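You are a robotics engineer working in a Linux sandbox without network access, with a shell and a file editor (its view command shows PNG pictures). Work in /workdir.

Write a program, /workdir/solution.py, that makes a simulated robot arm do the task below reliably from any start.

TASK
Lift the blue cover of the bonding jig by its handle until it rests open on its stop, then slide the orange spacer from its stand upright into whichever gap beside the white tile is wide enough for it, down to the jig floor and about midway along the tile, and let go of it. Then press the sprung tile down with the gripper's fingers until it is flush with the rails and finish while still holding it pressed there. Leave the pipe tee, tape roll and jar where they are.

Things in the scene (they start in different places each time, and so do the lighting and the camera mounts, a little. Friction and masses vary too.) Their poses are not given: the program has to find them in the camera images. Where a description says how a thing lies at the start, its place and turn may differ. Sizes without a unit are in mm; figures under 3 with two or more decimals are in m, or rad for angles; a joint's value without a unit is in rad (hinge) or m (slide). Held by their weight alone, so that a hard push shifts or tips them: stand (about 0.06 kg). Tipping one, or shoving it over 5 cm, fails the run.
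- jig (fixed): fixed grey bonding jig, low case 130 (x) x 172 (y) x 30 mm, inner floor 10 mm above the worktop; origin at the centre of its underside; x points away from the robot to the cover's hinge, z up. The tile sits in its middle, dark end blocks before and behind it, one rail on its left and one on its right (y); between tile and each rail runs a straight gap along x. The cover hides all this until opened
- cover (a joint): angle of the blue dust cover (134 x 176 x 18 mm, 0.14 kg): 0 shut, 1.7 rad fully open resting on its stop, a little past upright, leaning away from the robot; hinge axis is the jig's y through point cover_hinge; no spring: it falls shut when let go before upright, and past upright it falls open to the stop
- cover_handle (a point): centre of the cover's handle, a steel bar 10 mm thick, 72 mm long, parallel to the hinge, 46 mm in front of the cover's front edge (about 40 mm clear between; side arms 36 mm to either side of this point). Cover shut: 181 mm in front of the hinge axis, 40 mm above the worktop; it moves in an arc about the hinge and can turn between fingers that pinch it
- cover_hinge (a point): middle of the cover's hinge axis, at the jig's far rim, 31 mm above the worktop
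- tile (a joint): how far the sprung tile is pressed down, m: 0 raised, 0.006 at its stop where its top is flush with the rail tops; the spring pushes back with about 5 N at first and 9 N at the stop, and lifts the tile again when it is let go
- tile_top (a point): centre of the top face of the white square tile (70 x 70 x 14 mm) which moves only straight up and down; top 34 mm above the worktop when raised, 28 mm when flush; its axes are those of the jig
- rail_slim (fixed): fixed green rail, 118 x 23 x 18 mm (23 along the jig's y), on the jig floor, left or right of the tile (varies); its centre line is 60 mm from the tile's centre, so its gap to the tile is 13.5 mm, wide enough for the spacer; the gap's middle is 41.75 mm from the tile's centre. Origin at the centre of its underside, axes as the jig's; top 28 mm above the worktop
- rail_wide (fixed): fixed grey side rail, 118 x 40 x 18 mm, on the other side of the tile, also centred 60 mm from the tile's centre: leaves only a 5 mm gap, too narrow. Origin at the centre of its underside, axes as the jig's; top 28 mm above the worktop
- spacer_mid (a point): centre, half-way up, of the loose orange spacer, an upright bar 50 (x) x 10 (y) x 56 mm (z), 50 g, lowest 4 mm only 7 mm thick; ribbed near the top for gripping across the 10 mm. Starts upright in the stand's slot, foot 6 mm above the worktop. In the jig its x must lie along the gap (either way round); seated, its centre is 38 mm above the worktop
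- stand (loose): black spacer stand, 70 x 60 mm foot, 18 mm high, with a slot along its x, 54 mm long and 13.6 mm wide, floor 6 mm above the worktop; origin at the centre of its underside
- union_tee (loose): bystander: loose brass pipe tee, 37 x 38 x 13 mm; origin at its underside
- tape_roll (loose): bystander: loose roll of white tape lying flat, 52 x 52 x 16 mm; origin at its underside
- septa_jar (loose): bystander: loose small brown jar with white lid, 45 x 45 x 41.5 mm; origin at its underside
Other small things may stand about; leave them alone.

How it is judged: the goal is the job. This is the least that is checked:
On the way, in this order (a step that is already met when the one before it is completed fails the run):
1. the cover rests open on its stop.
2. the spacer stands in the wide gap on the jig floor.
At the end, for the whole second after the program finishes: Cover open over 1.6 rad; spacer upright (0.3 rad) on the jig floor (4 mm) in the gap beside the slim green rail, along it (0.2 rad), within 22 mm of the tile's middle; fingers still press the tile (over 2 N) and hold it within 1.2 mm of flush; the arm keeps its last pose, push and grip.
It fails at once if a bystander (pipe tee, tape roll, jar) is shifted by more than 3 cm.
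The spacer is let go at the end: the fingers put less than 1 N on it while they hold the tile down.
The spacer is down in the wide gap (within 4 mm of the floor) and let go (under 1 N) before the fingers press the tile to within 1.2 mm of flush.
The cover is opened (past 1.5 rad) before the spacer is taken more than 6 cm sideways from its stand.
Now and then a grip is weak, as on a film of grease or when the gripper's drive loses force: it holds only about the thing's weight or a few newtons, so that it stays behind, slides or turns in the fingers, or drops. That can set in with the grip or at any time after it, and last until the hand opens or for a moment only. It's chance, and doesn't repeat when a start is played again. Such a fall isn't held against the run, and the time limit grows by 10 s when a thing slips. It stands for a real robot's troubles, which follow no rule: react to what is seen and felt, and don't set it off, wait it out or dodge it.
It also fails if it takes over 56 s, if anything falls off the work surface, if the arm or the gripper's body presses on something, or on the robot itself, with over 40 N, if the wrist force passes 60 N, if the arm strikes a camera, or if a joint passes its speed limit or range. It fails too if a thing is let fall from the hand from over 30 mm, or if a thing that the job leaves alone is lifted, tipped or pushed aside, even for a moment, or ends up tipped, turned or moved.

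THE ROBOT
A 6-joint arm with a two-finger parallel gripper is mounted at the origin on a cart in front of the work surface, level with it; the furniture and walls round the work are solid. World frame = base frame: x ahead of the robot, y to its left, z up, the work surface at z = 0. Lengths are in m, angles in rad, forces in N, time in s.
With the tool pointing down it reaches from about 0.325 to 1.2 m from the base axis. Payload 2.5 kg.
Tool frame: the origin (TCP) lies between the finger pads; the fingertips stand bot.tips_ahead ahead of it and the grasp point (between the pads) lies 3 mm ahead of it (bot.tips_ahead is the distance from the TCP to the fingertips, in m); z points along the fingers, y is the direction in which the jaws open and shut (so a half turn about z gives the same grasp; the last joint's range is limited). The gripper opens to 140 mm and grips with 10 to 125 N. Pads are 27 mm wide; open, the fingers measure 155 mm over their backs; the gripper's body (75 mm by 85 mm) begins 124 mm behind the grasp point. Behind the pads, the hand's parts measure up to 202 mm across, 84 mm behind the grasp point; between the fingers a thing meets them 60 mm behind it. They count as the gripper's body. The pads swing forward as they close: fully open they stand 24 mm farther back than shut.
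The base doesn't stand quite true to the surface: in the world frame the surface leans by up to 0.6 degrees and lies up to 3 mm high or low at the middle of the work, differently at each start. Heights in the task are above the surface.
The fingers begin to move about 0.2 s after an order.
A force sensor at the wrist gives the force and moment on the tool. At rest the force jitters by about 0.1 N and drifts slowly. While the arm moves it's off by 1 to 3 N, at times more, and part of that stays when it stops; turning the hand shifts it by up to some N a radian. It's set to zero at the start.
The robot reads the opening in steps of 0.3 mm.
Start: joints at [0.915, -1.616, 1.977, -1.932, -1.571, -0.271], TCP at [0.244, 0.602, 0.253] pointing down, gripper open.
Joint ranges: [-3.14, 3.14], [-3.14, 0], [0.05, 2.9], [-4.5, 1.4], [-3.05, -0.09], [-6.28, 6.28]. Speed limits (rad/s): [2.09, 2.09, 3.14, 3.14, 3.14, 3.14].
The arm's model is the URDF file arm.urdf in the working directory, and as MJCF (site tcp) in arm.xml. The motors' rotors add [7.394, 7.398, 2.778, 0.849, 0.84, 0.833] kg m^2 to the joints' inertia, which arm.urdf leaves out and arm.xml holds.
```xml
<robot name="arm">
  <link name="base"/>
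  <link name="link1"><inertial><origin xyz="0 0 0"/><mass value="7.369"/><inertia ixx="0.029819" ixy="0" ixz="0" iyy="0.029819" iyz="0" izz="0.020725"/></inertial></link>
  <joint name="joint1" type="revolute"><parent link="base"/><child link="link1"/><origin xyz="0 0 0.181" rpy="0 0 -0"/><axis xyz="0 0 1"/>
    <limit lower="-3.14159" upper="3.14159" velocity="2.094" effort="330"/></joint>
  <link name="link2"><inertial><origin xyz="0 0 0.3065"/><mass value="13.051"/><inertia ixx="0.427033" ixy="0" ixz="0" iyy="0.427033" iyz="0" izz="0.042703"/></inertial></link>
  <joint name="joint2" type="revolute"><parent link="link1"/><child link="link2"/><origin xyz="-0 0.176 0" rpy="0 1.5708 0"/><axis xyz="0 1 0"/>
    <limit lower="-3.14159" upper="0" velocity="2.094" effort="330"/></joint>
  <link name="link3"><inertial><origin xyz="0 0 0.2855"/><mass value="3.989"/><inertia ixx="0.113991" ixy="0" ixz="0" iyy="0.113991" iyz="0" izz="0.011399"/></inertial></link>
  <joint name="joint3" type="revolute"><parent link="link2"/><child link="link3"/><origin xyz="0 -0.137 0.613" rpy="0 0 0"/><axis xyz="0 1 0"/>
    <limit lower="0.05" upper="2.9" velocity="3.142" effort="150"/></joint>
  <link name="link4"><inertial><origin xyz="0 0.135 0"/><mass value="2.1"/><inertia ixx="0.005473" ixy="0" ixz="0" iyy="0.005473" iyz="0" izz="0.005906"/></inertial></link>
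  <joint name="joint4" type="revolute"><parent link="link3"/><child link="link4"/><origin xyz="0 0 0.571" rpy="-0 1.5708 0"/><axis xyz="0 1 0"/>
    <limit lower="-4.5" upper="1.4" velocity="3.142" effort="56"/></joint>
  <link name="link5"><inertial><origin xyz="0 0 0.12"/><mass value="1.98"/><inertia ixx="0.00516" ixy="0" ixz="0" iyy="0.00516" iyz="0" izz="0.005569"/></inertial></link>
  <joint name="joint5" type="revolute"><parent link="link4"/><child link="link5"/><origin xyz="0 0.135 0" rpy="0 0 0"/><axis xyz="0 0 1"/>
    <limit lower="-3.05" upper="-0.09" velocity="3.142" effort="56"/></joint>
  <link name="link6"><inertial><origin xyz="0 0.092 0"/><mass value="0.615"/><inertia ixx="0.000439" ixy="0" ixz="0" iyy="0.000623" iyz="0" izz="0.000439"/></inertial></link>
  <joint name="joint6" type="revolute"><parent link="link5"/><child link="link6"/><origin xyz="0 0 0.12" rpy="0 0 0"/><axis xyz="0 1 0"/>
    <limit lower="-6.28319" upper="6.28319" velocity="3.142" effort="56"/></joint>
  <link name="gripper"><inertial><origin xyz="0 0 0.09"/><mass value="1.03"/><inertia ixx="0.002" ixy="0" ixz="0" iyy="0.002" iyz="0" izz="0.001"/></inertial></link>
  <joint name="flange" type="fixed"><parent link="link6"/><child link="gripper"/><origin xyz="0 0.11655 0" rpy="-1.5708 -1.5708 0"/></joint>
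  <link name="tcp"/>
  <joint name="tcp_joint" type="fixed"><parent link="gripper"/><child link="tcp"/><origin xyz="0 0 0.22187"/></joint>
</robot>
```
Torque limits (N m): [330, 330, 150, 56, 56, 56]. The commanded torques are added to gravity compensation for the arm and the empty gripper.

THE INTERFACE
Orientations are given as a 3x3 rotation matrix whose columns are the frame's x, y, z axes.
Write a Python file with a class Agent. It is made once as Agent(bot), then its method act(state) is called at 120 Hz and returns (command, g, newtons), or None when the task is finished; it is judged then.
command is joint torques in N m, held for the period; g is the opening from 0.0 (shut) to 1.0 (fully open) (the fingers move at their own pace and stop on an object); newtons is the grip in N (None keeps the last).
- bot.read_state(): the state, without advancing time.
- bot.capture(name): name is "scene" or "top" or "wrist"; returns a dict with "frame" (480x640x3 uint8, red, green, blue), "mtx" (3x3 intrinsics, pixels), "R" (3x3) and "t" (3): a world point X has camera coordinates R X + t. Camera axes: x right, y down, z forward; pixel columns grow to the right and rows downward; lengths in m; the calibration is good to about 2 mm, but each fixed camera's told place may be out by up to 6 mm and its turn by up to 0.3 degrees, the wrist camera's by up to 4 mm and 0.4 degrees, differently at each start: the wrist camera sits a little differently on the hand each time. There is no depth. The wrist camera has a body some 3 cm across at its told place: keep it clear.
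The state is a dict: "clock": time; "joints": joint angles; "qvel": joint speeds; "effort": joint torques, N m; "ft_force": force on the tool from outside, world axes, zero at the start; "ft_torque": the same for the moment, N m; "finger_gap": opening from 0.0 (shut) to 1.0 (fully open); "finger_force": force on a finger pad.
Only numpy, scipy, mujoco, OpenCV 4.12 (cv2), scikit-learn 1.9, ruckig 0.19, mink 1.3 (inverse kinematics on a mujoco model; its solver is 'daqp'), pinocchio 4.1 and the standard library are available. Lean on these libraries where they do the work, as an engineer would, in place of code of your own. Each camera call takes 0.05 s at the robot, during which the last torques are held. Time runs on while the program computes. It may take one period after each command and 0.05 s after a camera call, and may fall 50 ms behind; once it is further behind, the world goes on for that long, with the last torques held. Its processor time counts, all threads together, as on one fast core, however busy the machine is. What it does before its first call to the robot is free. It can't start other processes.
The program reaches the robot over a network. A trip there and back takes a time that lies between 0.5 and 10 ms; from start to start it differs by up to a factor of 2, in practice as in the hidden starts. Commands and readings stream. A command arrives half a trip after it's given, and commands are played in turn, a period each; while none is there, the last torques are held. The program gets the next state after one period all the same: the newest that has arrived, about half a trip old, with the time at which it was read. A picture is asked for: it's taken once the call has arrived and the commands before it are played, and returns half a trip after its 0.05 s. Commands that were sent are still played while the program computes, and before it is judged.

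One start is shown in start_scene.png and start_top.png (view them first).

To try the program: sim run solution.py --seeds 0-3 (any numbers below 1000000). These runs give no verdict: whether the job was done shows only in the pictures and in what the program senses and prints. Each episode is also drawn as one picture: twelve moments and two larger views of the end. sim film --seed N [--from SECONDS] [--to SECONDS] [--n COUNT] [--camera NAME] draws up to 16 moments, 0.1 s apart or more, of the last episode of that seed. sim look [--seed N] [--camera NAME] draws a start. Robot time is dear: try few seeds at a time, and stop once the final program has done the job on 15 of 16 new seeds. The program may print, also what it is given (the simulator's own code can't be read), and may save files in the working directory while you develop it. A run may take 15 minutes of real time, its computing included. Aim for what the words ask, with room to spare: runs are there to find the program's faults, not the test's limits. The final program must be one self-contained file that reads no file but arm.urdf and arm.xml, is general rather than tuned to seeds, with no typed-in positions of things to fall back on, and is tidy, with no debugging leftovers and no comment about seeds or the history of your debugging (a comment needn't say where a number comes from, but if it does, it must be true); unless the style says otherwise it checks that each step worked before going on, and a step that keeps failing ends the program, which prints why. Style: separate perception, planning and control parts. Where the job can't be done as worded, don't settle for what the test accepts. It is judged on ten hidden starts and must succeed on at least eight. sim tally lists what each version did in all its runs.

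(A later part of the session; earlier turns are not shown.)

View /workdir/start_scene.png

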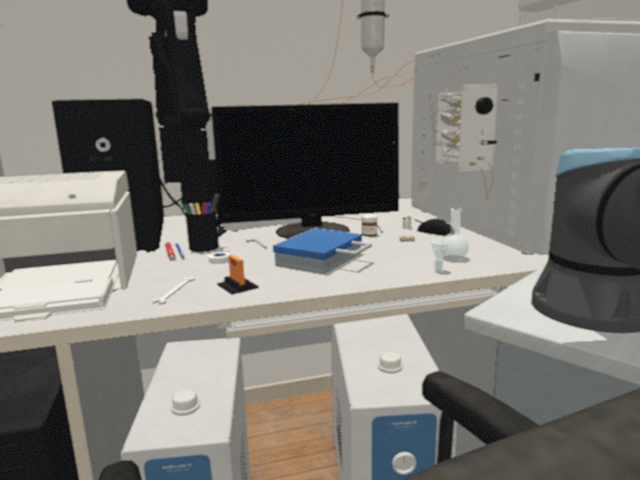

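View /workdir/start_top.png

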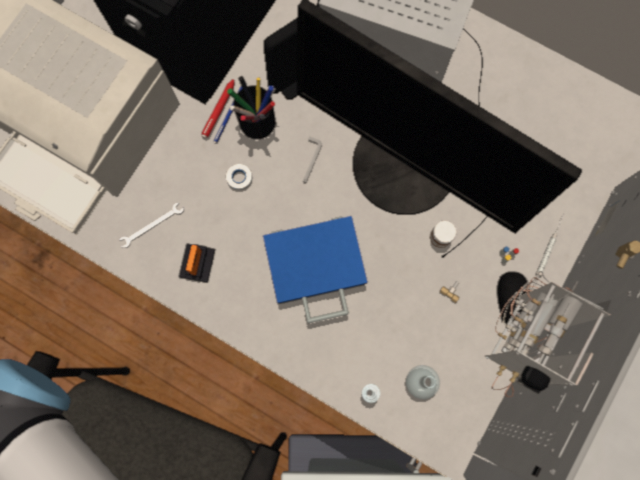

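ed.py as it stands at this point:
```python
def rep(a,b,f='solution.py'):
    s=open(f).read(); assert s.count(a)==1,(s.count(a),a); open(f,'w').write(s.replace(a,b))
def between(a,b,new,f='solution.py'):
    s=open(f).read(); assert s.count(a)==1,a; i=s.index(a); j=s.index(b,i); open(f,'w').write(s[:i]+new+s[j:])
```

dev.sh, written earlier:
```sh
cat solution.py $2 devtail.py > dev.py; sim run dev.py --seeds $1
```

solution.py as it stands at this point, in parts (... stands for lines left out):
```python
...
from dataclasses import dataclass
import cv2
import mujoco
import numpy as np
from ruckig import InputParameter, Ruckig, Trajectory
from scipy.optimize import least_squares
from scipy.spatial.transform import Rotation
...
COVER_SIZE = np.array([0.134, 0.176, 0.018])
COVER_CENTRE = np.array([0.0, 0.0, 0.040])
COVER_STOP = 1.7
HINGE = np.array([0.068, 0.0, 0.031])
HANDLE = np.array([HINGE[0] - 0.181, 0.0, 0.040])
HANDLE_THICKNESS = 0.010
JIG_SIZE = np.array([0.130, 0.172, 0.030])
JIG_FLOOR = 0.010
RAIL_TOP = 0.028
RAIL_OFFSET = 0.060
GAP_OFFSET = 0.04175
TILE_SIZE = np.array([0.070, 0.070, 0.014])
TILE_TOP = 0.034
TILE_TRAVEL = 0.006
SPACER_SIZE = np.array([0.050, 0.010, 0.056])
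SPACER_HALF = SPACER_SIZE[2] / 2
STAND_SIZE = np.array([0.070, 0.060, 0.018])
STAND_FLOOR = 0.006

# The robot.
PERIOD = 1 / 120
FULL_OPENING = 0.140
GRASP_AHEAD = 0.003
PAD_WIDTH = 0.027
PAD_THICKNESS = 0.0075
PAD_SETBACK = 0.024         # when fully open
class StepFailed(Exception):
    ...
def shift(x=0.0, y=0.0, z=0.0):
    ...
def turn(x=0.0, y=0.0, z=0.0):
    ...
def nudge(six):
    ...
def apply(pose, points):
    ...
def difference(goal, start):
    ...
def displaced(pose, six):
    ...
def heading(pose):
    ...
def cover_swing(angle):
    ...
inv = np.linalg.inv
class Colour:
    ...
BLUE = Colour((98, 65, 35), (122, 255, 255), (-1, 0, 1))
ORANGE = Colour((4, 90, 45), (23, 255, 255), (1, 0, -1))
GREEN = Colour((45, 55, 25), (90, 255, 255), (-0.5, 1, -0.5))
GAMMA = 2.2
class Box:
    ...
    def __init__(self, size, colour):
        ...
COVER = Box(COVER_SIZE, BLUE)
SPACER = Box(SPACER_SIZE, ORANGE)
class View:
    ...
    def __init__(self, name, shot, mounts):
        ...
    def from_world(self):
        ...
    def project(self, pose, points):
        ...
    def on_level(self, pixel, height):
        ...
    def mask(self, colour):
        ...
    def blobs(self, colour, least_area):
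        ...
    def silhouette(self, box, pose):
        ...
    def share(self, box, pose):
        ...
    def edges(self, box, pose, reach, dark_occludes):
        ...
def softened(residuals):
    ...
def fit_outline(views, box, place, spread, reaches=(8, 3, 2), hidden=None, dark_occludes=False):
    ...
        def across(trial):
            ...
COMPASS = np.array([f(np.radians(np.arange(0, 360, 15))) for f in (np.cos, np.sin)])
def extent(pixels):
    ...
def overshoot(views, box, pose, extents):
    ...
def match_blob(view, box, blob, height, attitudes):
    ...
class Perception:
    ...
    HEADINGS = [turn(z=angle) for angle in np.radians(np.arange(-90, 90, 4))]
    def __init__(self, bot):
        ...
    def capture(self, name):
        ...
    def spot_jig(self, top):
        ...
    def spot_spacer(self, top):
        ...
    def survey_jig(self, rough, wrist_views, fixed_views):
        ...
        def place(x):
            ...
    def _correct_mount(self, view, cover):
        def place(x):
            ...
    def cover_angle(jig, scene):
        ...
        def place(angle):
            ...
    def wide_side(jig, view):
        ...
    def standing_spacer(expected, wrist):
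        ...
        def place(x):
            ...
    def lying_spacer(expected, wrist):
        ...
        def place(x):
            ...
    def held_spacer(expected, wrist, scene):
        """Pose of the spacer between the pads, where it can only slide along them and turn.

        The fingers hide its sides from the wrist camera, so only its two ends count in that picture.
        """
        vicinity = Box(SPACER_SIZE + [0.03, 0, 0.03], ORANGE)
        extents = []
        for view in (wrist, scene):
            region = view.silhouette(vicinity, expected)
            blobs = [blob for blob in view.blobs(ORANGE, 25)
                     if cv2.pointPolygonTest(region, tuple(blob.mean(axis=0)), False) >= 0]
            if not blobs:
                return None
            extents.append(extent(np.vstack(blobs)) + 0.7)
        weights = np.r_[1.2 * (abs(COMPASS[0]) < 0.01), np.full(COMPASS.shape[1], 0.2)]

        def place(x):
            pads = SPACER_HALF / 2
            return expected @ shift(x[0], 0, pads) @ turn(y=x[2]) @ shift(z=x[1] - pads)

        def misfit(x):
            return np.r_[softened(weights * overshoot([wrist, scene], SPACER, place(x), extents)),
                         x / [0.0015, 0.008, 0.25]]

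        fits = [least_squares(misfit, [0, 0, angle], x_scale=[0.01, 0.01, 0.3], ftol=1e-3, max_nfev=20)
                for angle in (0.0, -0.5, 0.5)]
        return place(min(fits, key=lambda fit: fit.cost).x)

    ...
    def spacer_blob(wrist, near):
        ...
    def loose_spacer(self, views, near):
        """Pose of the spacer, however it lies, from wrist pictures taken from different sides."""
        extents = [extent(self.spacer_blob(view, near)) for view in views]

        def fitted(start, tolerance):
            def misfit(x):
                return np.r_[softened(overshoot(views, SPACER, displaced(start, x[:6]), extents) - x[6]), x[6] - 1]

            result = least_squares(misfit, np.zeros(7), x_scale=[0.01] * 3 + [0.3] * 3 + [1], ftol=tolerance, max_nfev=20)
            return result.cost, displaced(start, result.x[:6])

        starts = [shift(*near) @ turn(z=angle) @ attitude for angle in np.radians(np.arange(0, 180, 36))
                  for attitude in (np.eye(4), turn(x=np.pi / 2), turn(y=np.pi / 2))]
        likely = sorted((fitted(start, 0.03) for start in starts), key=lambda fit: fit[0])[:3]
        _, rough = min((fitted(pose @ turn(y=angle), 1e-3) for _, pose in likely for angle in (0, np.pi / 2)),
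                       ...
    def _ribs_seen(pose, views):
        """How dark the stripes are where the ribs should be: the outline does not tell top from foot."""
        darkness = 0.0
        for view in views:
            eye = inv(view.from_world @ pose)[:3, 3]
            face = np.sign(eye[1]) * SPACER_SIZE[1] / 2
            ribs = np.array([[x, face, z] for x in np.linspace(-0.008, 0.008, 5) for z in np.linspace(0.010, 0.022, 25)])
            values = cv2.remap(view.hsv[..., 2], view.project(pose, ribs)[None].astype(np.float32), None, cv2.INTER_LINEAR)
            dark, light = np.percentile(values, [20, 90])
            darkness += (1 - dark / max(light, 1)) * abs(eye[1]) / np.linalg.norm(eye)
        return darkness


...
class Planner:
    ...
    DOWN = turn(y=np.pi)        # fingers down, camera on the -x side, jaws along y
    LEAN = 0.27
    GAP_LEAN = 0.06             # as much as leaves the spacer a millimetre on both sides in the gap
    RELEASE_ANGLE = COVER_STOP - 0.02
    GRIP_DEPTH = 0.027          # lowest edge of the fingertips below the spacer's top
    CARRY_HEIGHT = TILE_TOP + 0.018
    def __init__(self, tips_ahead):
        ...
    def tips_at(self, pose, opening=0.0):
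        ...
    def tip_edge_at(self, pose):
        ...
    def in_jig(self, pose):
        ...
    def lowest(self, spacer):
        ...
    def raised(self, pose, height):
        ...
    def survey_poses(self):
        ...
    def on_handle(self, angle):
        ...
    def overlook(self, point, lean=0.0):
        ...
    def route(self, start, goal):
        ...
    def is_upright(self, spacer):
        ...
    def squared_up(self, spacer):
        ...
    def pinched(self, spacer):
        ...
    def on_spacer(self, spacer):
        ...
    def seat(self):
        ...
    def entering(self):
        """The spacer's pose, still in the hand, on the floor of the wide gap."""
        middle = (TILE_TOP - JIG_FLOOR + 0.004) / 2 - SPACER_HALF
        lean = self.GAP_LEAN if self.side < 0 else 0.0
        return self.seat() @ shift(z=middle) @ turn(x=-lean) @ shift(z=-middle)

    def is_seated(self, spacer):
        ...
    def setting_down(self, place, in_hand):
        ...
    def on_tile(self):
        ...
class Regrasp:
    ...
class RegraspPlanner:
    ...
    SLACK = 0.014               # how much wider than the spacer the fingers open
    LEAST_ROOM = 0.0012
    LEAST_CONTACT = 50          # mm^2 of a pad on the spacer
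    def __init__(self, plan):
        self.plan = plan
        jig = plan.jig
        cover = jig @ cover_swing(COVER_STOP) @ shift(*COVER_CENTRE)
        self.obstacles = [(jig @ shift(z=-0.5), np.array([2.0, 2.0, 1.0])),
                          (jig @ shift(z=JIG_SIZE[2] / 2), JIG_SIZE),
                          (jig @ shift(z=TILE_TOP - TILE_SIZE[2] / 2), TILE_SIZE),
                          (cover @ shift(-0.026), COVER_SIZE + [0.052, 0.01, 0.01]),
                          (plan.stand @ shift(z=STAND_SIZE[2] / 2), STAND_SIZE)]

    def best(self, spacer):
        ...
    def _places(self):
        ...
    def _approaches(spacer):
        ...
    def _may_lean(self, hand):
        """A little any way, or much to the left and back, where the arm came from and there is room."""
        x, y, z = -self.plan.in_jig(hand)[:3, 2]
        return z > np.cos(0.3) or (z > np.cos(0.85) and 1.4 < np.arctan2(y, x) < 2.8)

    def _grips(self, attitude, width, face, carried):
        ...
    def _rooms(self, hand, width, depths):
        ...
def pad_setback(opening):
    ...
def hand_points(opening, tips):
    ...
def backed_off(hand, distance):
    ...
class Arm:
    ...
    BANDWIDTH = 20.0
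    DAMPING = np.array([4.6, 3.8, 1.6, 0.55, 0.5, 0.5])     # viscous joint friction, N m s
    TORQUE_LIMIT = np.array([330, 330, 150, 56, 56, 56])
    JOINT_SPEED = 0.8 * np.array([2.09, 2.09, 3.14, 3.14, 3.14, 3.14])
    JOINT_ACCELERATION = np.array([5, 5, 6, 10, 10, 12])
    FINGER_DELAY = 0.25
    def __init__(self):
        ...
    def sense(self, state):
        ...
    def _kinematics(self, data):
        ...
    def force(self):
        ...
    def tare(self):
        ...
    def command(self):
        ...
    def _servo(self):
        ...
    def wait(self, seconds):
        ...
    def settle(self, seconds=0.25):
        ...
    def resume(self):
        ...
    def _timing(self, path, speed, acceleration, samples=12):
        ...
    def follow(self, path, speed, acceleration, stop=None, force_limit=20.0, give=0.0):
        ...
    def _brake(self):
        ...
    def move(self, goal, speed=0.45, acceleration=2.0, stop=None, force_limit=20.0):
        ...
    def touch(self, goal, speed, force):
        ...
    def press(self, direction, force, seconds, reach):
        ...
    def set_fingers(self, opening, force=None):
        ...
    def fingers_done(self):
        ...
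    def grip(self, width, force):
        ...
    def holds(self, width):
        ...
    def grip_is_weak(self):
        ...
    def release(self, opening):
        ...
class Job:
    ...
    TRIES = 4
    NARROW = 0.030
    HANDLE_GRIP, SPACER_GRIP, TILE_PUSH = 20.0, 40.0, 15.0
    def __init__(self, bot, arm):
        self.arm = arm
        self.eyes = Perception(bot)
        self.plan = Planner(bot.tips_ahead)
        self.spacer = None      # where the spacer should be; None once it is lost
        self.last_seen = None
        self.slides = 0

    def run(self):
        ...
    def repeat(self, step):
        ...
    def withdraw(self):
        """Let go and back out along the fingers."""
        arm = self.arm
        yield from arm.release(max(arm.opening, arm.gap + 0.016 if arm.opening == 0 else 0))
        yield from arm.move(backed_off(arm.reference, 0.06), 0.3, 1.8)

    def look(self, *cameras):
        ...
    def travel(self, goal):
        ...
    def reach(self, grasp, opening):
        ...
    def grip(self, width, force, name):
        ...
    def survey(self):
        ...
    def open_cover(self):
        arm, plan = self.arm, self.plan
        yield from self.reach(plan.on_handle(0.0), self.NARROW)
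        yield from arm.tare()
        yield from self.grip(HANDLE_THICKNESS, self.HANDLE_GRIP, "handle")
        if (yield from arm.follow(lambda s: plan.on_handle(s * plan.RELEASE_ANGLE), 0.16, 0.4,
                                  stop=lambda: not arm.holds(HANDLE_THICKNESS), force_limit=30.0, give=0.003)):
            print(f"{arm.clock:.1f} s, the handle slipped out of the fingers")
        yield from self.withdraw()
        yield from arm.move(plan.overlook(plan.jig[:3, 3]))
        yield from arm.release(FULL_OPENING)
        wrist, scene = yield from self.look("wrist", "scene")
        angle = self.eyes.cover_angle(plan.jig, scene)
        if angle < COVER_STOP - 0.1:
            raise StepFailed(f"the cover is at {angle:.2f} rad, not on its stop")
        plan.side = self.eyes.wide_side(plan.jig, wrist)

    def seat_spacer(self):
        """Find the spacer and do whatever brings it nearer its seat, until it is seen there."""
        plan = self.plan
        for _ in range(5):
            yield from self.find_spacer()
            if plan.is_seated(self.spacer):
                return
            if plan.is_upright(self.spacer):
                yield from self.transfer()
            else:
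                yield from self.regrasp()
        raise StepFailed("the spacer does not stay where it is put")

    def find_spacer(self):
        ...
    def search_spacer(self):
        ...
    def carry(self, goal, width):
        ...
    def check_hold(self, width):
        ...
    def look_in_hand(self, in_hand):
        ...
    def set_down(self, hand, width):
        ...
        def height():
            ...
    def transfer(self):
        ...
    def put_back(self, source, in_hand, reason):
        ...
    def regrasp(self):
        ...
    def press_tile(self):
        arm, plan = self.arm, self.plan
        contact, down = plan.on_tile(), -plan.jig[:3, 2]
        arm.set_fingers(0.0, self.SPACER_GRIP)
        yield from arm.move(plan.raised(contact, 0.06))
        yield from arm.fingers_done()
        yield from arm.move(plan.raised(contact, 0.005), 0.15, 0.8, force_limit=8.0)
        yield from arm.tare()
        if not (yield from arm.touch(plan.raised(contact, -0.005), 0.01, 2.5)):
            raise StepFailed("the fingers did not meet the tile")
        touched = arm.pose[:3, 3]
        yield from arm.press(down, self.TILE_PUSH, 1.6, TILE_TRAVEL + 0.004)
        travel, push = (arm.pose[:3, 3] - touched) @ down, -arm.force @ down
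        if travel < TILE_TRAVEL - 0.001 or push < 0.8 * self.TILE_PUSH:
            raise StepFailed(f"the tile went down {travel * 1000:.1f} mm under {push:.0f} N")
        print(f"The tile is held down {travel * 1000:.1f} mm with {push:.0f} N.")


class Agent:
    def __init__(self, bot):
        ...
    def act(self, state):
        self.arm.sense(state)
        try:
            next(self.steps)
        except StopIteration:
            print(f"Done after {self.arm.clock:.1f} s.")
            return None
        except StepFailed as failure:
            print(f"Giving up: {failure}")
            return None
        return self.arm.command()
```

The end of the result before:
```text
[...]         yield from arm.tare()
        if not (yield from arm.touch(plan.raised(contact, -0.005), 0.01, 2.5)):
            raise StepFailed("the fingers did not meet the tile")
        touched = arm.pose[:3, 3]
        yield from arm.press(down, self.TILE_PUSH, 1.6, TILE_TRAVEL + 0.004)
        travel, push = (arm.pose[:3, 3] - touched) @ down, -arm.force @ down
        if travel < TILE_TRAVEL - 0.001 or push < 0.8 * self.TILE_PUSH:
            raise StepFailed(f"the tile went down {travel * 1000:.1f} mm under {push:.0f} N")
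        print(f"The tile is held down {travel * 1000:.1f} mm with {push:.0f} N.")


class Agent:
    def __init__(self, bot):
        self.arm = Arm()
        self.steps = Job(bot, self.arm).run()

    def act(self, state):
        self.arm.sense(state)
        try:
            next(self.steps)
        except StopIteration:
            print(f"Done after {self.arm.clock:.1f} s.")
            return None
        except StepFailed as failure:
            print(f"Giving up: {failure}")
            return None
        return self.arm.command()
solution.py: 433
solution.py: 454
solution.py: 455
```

```bash
cd /workdir; cat > e10.py <<'E'
from ed import *
rep("x_scale=[0.01] * 3 + [0.3] * 3 + [1], ftol=tolerance, max_nfev=20)","x_scale=[0.01] * 3 + [0.3] * 3 + [1],\n                                   ftol=tolerance, max_nfev=20)")
rep("            def misfit(x):\n                return np.r_[softened(overshoot(views, SPACER, displaced","            def misfit(x):      # x[6] is how far the patch falls short of the outline, about a pixel\n                return np.r_[softened(overshoot(views, SPACER, displaced")
rep("for x in np.linspace(-0.008, 0.008, 5) for z in","for x in np.linspace(-0.008, 0.008, 5)\n                             for z in")
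rep("            values = cv2.remap(view.hsv[..., 2], view.project(pose, ribs)[None].astype(np.float32), None, cv2.INTER_LINEAR)","            pixels = view.project(pose, ribs)[None].astype(np.float32)\n            values = cv2.remap(view.hsv[..., 2], pixels, None, cv2.INTER_LINEAR)")
rep("extent(np.vstack(blobs)) + 0.7)","extent(np.vstack(blobs)) + 0.7)      # a patch ends short of the true outline")
rep("SPACER_HALF = SPACER_SIZE[2] / 2\n","SPACER_HALF = SPACER_SIZE[2] / 2\nSPACER_FOOT = 0.004         # height of its thinner foot\n")
rep("(TILE_TOP - JIG_FLOOR + 0.004) / 2","(TILE_TOP - JIG_FLOOR + SPACER_FOOT) / 2")
rep("        self.obstacles = [(jig @ shift(z=-0.5)","        # The worktop, the case, the tile, the cover with its handle and the stand, each as a box.\n        self.obstacles = [(jig @ shift(z=-0.5)")
rep('"""A little any way, or much to the left and back, where the arm came from and there is room."""','"""A little any way; a lot only to the left or left and back, away from the furniture."""')
rep('''        yield from arm.release(max(arm.opening, arm.gap + 0.016 if arm.opening == 0 else 0))
''','''        if arm.opening == 0:
            yield from arm.release(arm.gap + 0.016)
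''')
rep("        self.slides = 0\n","        self.slides = 0         # how often it was put back for having slid in the fingers\n")
rep('''        plan.side = self.eyes.wide_side(plan.jig, wrist)
''','''        plan.side = self.eyes.wide_side(plan.jig, wrist)
        print(f"{arm.clock:.1f} s, the cover is open at {angle:.2f} rad")
''')
rep('''            if plan.is_seated(self.spacer):
                return
''','''            if plan.is_seated(self.spacer):
                along, aside, _ = (inv(plan.seat()) @ self.spacer)[:3, 3] * 1000
                print(f"{self.arm.clock:.1f} s, the spacer stands {along:.1f} mm along and {aside:.1f} mm across "
                      "from the wide gap's middle")
                return
''')
rep('''print(f"The tile is held down {travel * 1000:.1f} mm with {push:.0f} N.")''','''print(f"{arm.clock:.1f} s, the tile is held down {travel * 1000:.1f} mm with {push:.0f} N")''')
rep('''            print(f"Done after {self.arm.clock:.1f} s.")
''','')
E
python e10.py; awk 'length>120{print FNR}' solution.py; sim run solution.py --seeds 100-103; sim run solution.py --seeds 104-107
```

```text
seed 100: ran (27.35 s, 0.08 s of it while the program computed)
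  peaks (forces smoothed over 0.04 s; joint_speed as a share of its limit): {'wrist_N': 20.3, 'joint_speed': 0.8}
  printed:
    12.6 s, the cover is open at 1.72 rad
    22.5 s, the spacer stands -0.1 mm along and 0.4 mm across from the wide gap's middle
    26.1 s, the tile is held down 6.1 mm with 15 N
seed 101: ran (26.63 s, 0.05 s of it while the program computed)
  peaks (forces smoothed over 0.04 s; joint_speed as a share of its limit): {'wrist_N': 21.55, 'joint_speed': 0.8}
  printed:
    12.6 s, the cover is open at 1.71 rad
    21.8 s, the spacer stands -0.2 mm along and -0.5 mm across from the wide gap's middle
    25.3 s, the tile is held down 6.1 mm with 15 N
seed 102: ran (26.07 s)
  peaks (forces smoothed over 0.04 s; joint_speed as a share of its limit): {'wrist_N': 20.03, 'joint_speed': 0.8}
  printed:
    12.4 s, the cover is open at 1.71 rad
    21.2 s, the spacer stands -0.1 mm along and -0.3 mm across from the wide gap's middle
    24.8 s, the tile is held down 6.1 mm with 14 N
seed 103: ran (29.38 s, 0.05 s of it while the program computed)
  peaks (forces smoothed over 0.04 s; joint_speed as a share of its limit): {'wrist_N': 21.72, 'joint_speed': 0.8}
  printed:
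    12.7 s, the cover is open at 1.69 rad
    24.5 s, the spacer stands -1.0 mm along and -1.2 mm across from the wide gap's middle
    28.1 s, the tile is held down 6.2 mm with 15 N
seed 100 drawn, picture: /workdir/pics/film_28_100.png
seed 101 drawn, picture: /workdir/pics/film_28_101.png
seed 102 drawn, picture: /workdir/pics/film_28_102.png
seed 103 drawn, picture: /workdir/pics/film_28_103.png
4 run
seed 104: ran (28.22 s, 0.09 s of it while the program computed)
  peaks (forces smoothed over 0.04 s; joint_speed as a share of its limit): {'wrist_N': 21.59, 'joint_speed': 0.8}
  printed:
    12.7 s, the cover is open at 1.70 rad
    23.4 s, the spacer stands -0.2 mm along and -2.9 mm across from the wide gap's middle
    26.9 s, the tile is held down 6.1 mm with 15 N
seed 105: ran (26.44 s, 0.1 s of it while the program computed)
  peaks (forces smoothed over 0.04 s; joint_speed as a share of its limit): {'wrist_N': 22.0, 'joint_speed': 0.8}
  printed:
    12.6 s, the cover is open at 1.70 rad
    21.6 s, the spacer stands -0.1 mm along and -0.4 mm across from the wide gap's middle
    25.1 s, the tile is held down 6.1 mm with 15 N
seed 106: ran (28.33 s, 0.05 s of it while the program computed)
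  peaks (forces smoothed over 0.04 s; joint_speed as a share of its limit): {'wrist_N': 22.5, 'joint_speed': 0.8}
  printed:
    12.7 s, the cover is open at 1.70 rad
    23.4 s, the spacer stands -1.3 mm along and 0.6 mm across from the wide gap's middle
    27.0 s, the tile is held down 6.2 mm with 15 N
seed 107: ran (26.67 s)
  peaks (forces smoothed over 0.04 s; joint_speed as a share of its limit): {'wrist_N': 21.75, 'joint_speed': 0.8}
  printed:
    12.6 s, the cover is open at 1.70 rad
    21.8 s, the spacer stands -0.3 mm along and -0.2 mm across from the wide gap's middle
    25.4 s, the tile is held down 6.2 mm with 15 N
seed 104 drawn, picture: /workdir/pics/film_32_104.png
seed 105 drawn, picture: /workdir/pics/film_32_105.png
seed 106 drawn, picture: /workdir/pics/film_32_106.png
seed 107 drawn, picture: /workdir/pics/film_32_107.png
4 run
```

```bash
cd /workdir; sim run solution.py --seeds 108-111; sim run solution.py --seeds 112-115; sim film --seed 104 --from 25.2 --to 28.2 --n 12 --camera wrist; python -c "
import cv2,glob,numpy as np
T=[]
for s in range(100,116):
    im=cv2.imread(glob.glob(f'pics/film_*_{s}.png')[0]); t=np.hstack([im[755:1055,80:470],im[760:1060,780:1100]]); cv2.putText(t,str(s),(5,22),0,.8,(0,0,255),2); T.append(cv2.resize(t,None,fx=.75,fy=.75,interpolation=cv2.INTER_AREA))
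cv2.imwrite('m.png',np.vstack([np.hstack(T[i:i+4]) for i in range(0,16,4)]))"; cp $(ls -t pics/part*104.png|head -1) m1.png
```

View /workdir/m.png

View /workdir/m1.png

```text
seed 108: ran (26.76 s, 0.05 s of it while the program computed)
  peaks (forces smoothed over 0.04 s; joint_speed as a share of its limit): {'wrist_N': 20.71, 'joint_speed': 0.8}
  printed:
    12.5 s, the cover is open at 1.71 rad
    21.9 s, the spacer stands -0.3 mm along and -0.2 mm across from the wide gap's middle
    25.5 s, the tile is held down 6.1 mm with 15 N
seed 109: ran (27.52 s)
  peaks (forces smoothed over 0.04 s; joint_speed as a share of its limit): {'wrist_N': 21.58, 'joint_speed': 0.8}
  printed:
    12.6 s, the cover is open at 1.69 rad
    22.8 s, the spacer stands -0.2 mm along and -2.6 mm across from the wide gap's middle
    26.2 s, the tile is held down 6.2 mm with 15 N
seed 110: ran (27.15 s, 0.05 s of it while the program computed)
  peaks (forces smoothed over 0.04 s; joint_speed as a share of its limit): {'wrist_N': 20.6, 'joint_speed': 0.8}
  printed:
    12.4 s, the cover is open at 1.71 rad
    22.3 s, the spacer stands -0.4 mm along and -2.2 mm across from the wide gap's middle
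    25.9 s, the tile is held down 6.1 mm with 15 N
seed 111: ran (29.28 s)
  peaks (forces smoothed over 0.04 s; joint_speed as a share of its limit): {'wrist_N': 21.16, 'joint_speed': 0.8}
  printed:
    12.7 s, the cover is open at 1.69 rad
    24.3 s, the spacer stands -0.5 mm along and -2.6 mm across from the wide gap's middle
    28.0 s, the tile is held down 6.1 mm with 15 N
seed 108 drawn, picture: /workdir/pics/film_36_108.png
seed 109 drawn, picture: /workdir/pics/film_36_109.png
seed 110 drawn, picture: /workdir/pics/film_36_110.png
seed 111 drawn, picture: /workdir/pics/film_36_111.png
4 run
seed 112: ran (26.77 s)
  peaks (forces smoothed over 0.04 s; joint_speed as a share of its limit): {'wrist_N': 20.15, 'joint_speed': 0.8}
  printed:
    12.4 s, the cover is open at 1.70 rad
    21.9 s, the spacer stands -0.7 mm along and -0.4 mm across from the wide gap's middle
    25.5 s, the tile is held down 6.1 mm with 15 N
seed 113: ran (26.13 s)
  peaks (forces smoothed over 0.04 s; joint_speed as a share of its limit): {'wrist_N': 20.63, 'joint_speed': 0.8}
  printed:
    12.4 s, the cover is open at 1.71 rad
    21.3 s, the spacer stands -0.1 mm along and -0.5 mm across from the wide gap's middle
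    24.8 s, the tile is held down 6.2 mm with 15 N
seed 114: ran (26.83 s, 0.05 s of it while the program computed)
  peaks (forces smoothed over 0.04 s; joint_speed as a share of its limit): {'wrist_N': 21.04, 'joint_speed': 0.8}
  printed:
    12.5 s, the cover is open at 1.71 rad
    22.0 s, the spacer stands -0.2 mm along and -3.0 mm across from the wide gap's middle
    25.5 s, the tile is held down 6.1 mm with 15 N
seed 115: ran (26.44 s, 0.06 s of it while the program computed)
  peaks (forces smoothed over 0.04 s; joint_speed as a share of its limit): {'wrist_N': 20.16, 'joint_speed': 0.8}
  printed:
    12.5 s, the cover is open at 1.71 rad
    21.6 s, the spacer stands -0.0 mm along and -0.1 mm across from the wide gap's middle
    25.1 s, the tile is held down 6.2 mm with 15 N
seed 112 drawn, picture: /workdir/pics/film_40_112.png
seed 113 drawn, picture: /workdir/pics/film_40_113.png
seed 114 drawn, picture: /workdir/pics/film_40_114.png
seed 115 drawn, picture: /workdir/pics/film_40_115.png
4 run
picture: /workdir/pics/part_3_104.png
```

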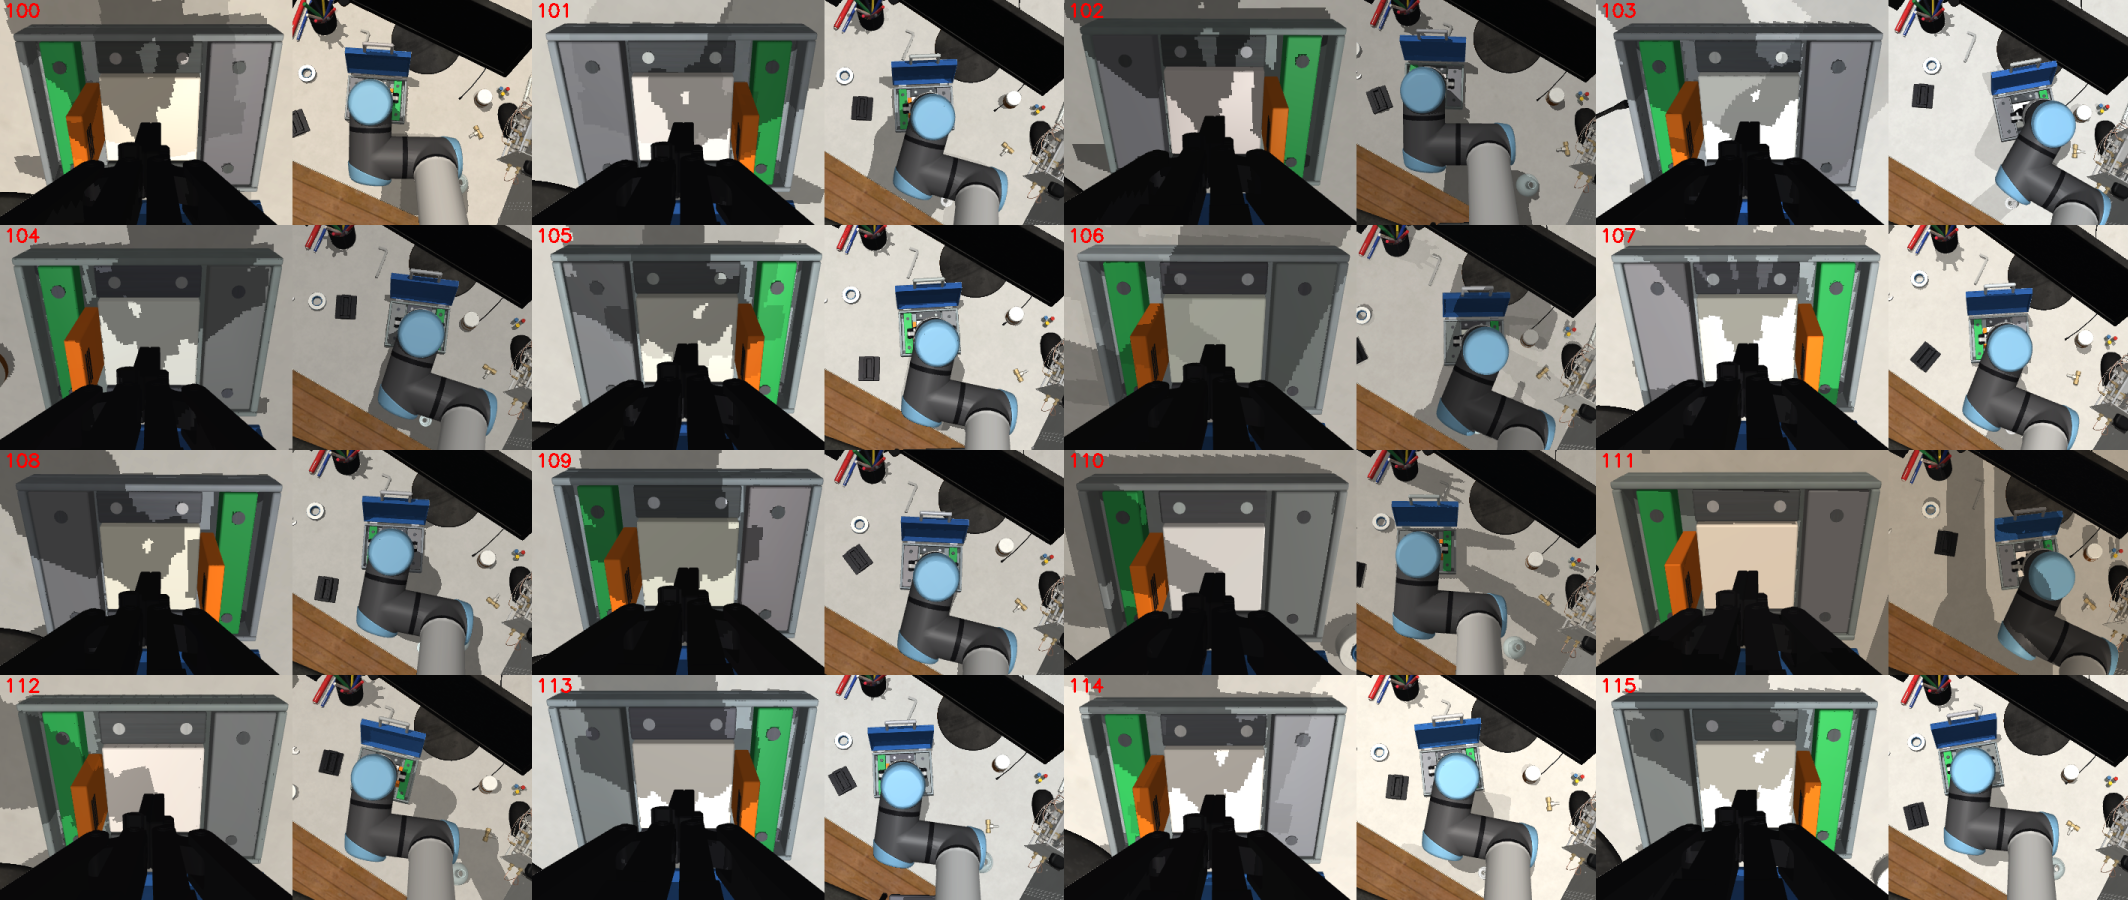

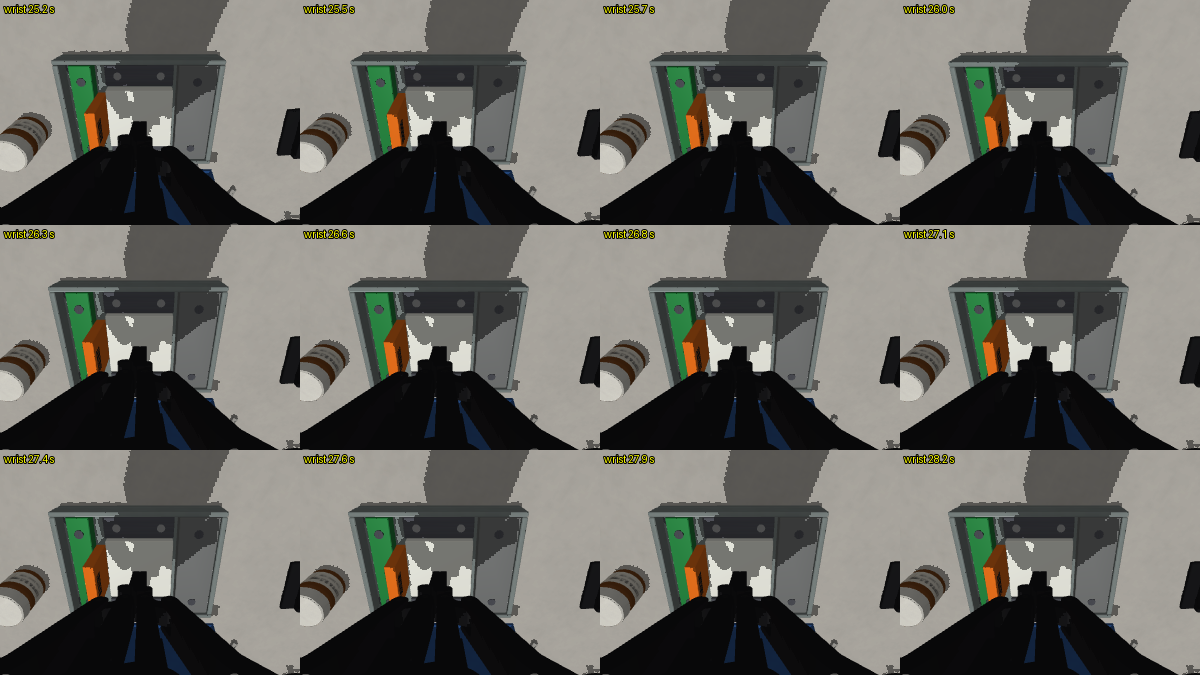

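```bash
cd /workdir; mkdir -p dev && mv an*.py e[0-9]*.py ed.py clr.py ctl0.py dev.py dev.sh devtail.py fault.py lg.py ov.py probe.py m.png m1.png ts.pkl d dev/; rm -rf __pycache__; sim tally; grep -n -i "seed\|debug\|open(" solution.py; ls
```

```text
version 1, probe.py: 1 runs, on seeds 0; peak wrist force 0 N, highest fall 0 mm, largest shift of a thing to be left alone 0 mm
version 2, ctl0.py: 1 runs, on seeds 1; peak wrist force 2 N, highest fall 0 mm, largest shift of a thing to be left alone 0 mm
version 3, dev.py: 1 runs, on seeds 1; peak wrist force 34 N, highest fall 0 mm, largest shift of a thing to be left alone 0 mm
version 4, dev.py: 1 runs, on seeds 1; peak wrist force 21 N, highest fall 0 mm, largest shift of a thing to be left alone 0 mm
version 5, dev.py: 4 runs, on seeds 2-5; peak wrist force 21 N, highest fall 6 mm, largest shift of a thing to be left alone 0 mm
version 6, dev.py: 4 runs, on seeds 14-15,23,26; peak wrist force 22 N, highest fall 0 mm, largest shift of a thing to be left alone 0 mm
version 7, dev.py: 4 runs, on seeds 10,12,17,19; peak wrist force 22 N, highest fall 34 mm, largest shift of a thing to be left alone 0 mm
version 8, dev.py: 4 runs, on seeds 13,20,27,34; peak wrist force 80 N, highest fall 30 mm, largest shift of a thing to be left alone 1 mm
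version 9, dev.py: 4 runs, on seeds 20-22,34; peak wrist force 22 N, highest fall 33 mm, largest shift of a thing to be left alone 1 mm
version 10, solution.py as it stands: 16 runs, on seeds 100-115; peak wrist force 22 N, highest fall 0 mm, largest shift of a thing to be left alone 0 mm
arm.urdf
arm.xml
dev
pics
solution.py
start_scene.png
start_top.png
```

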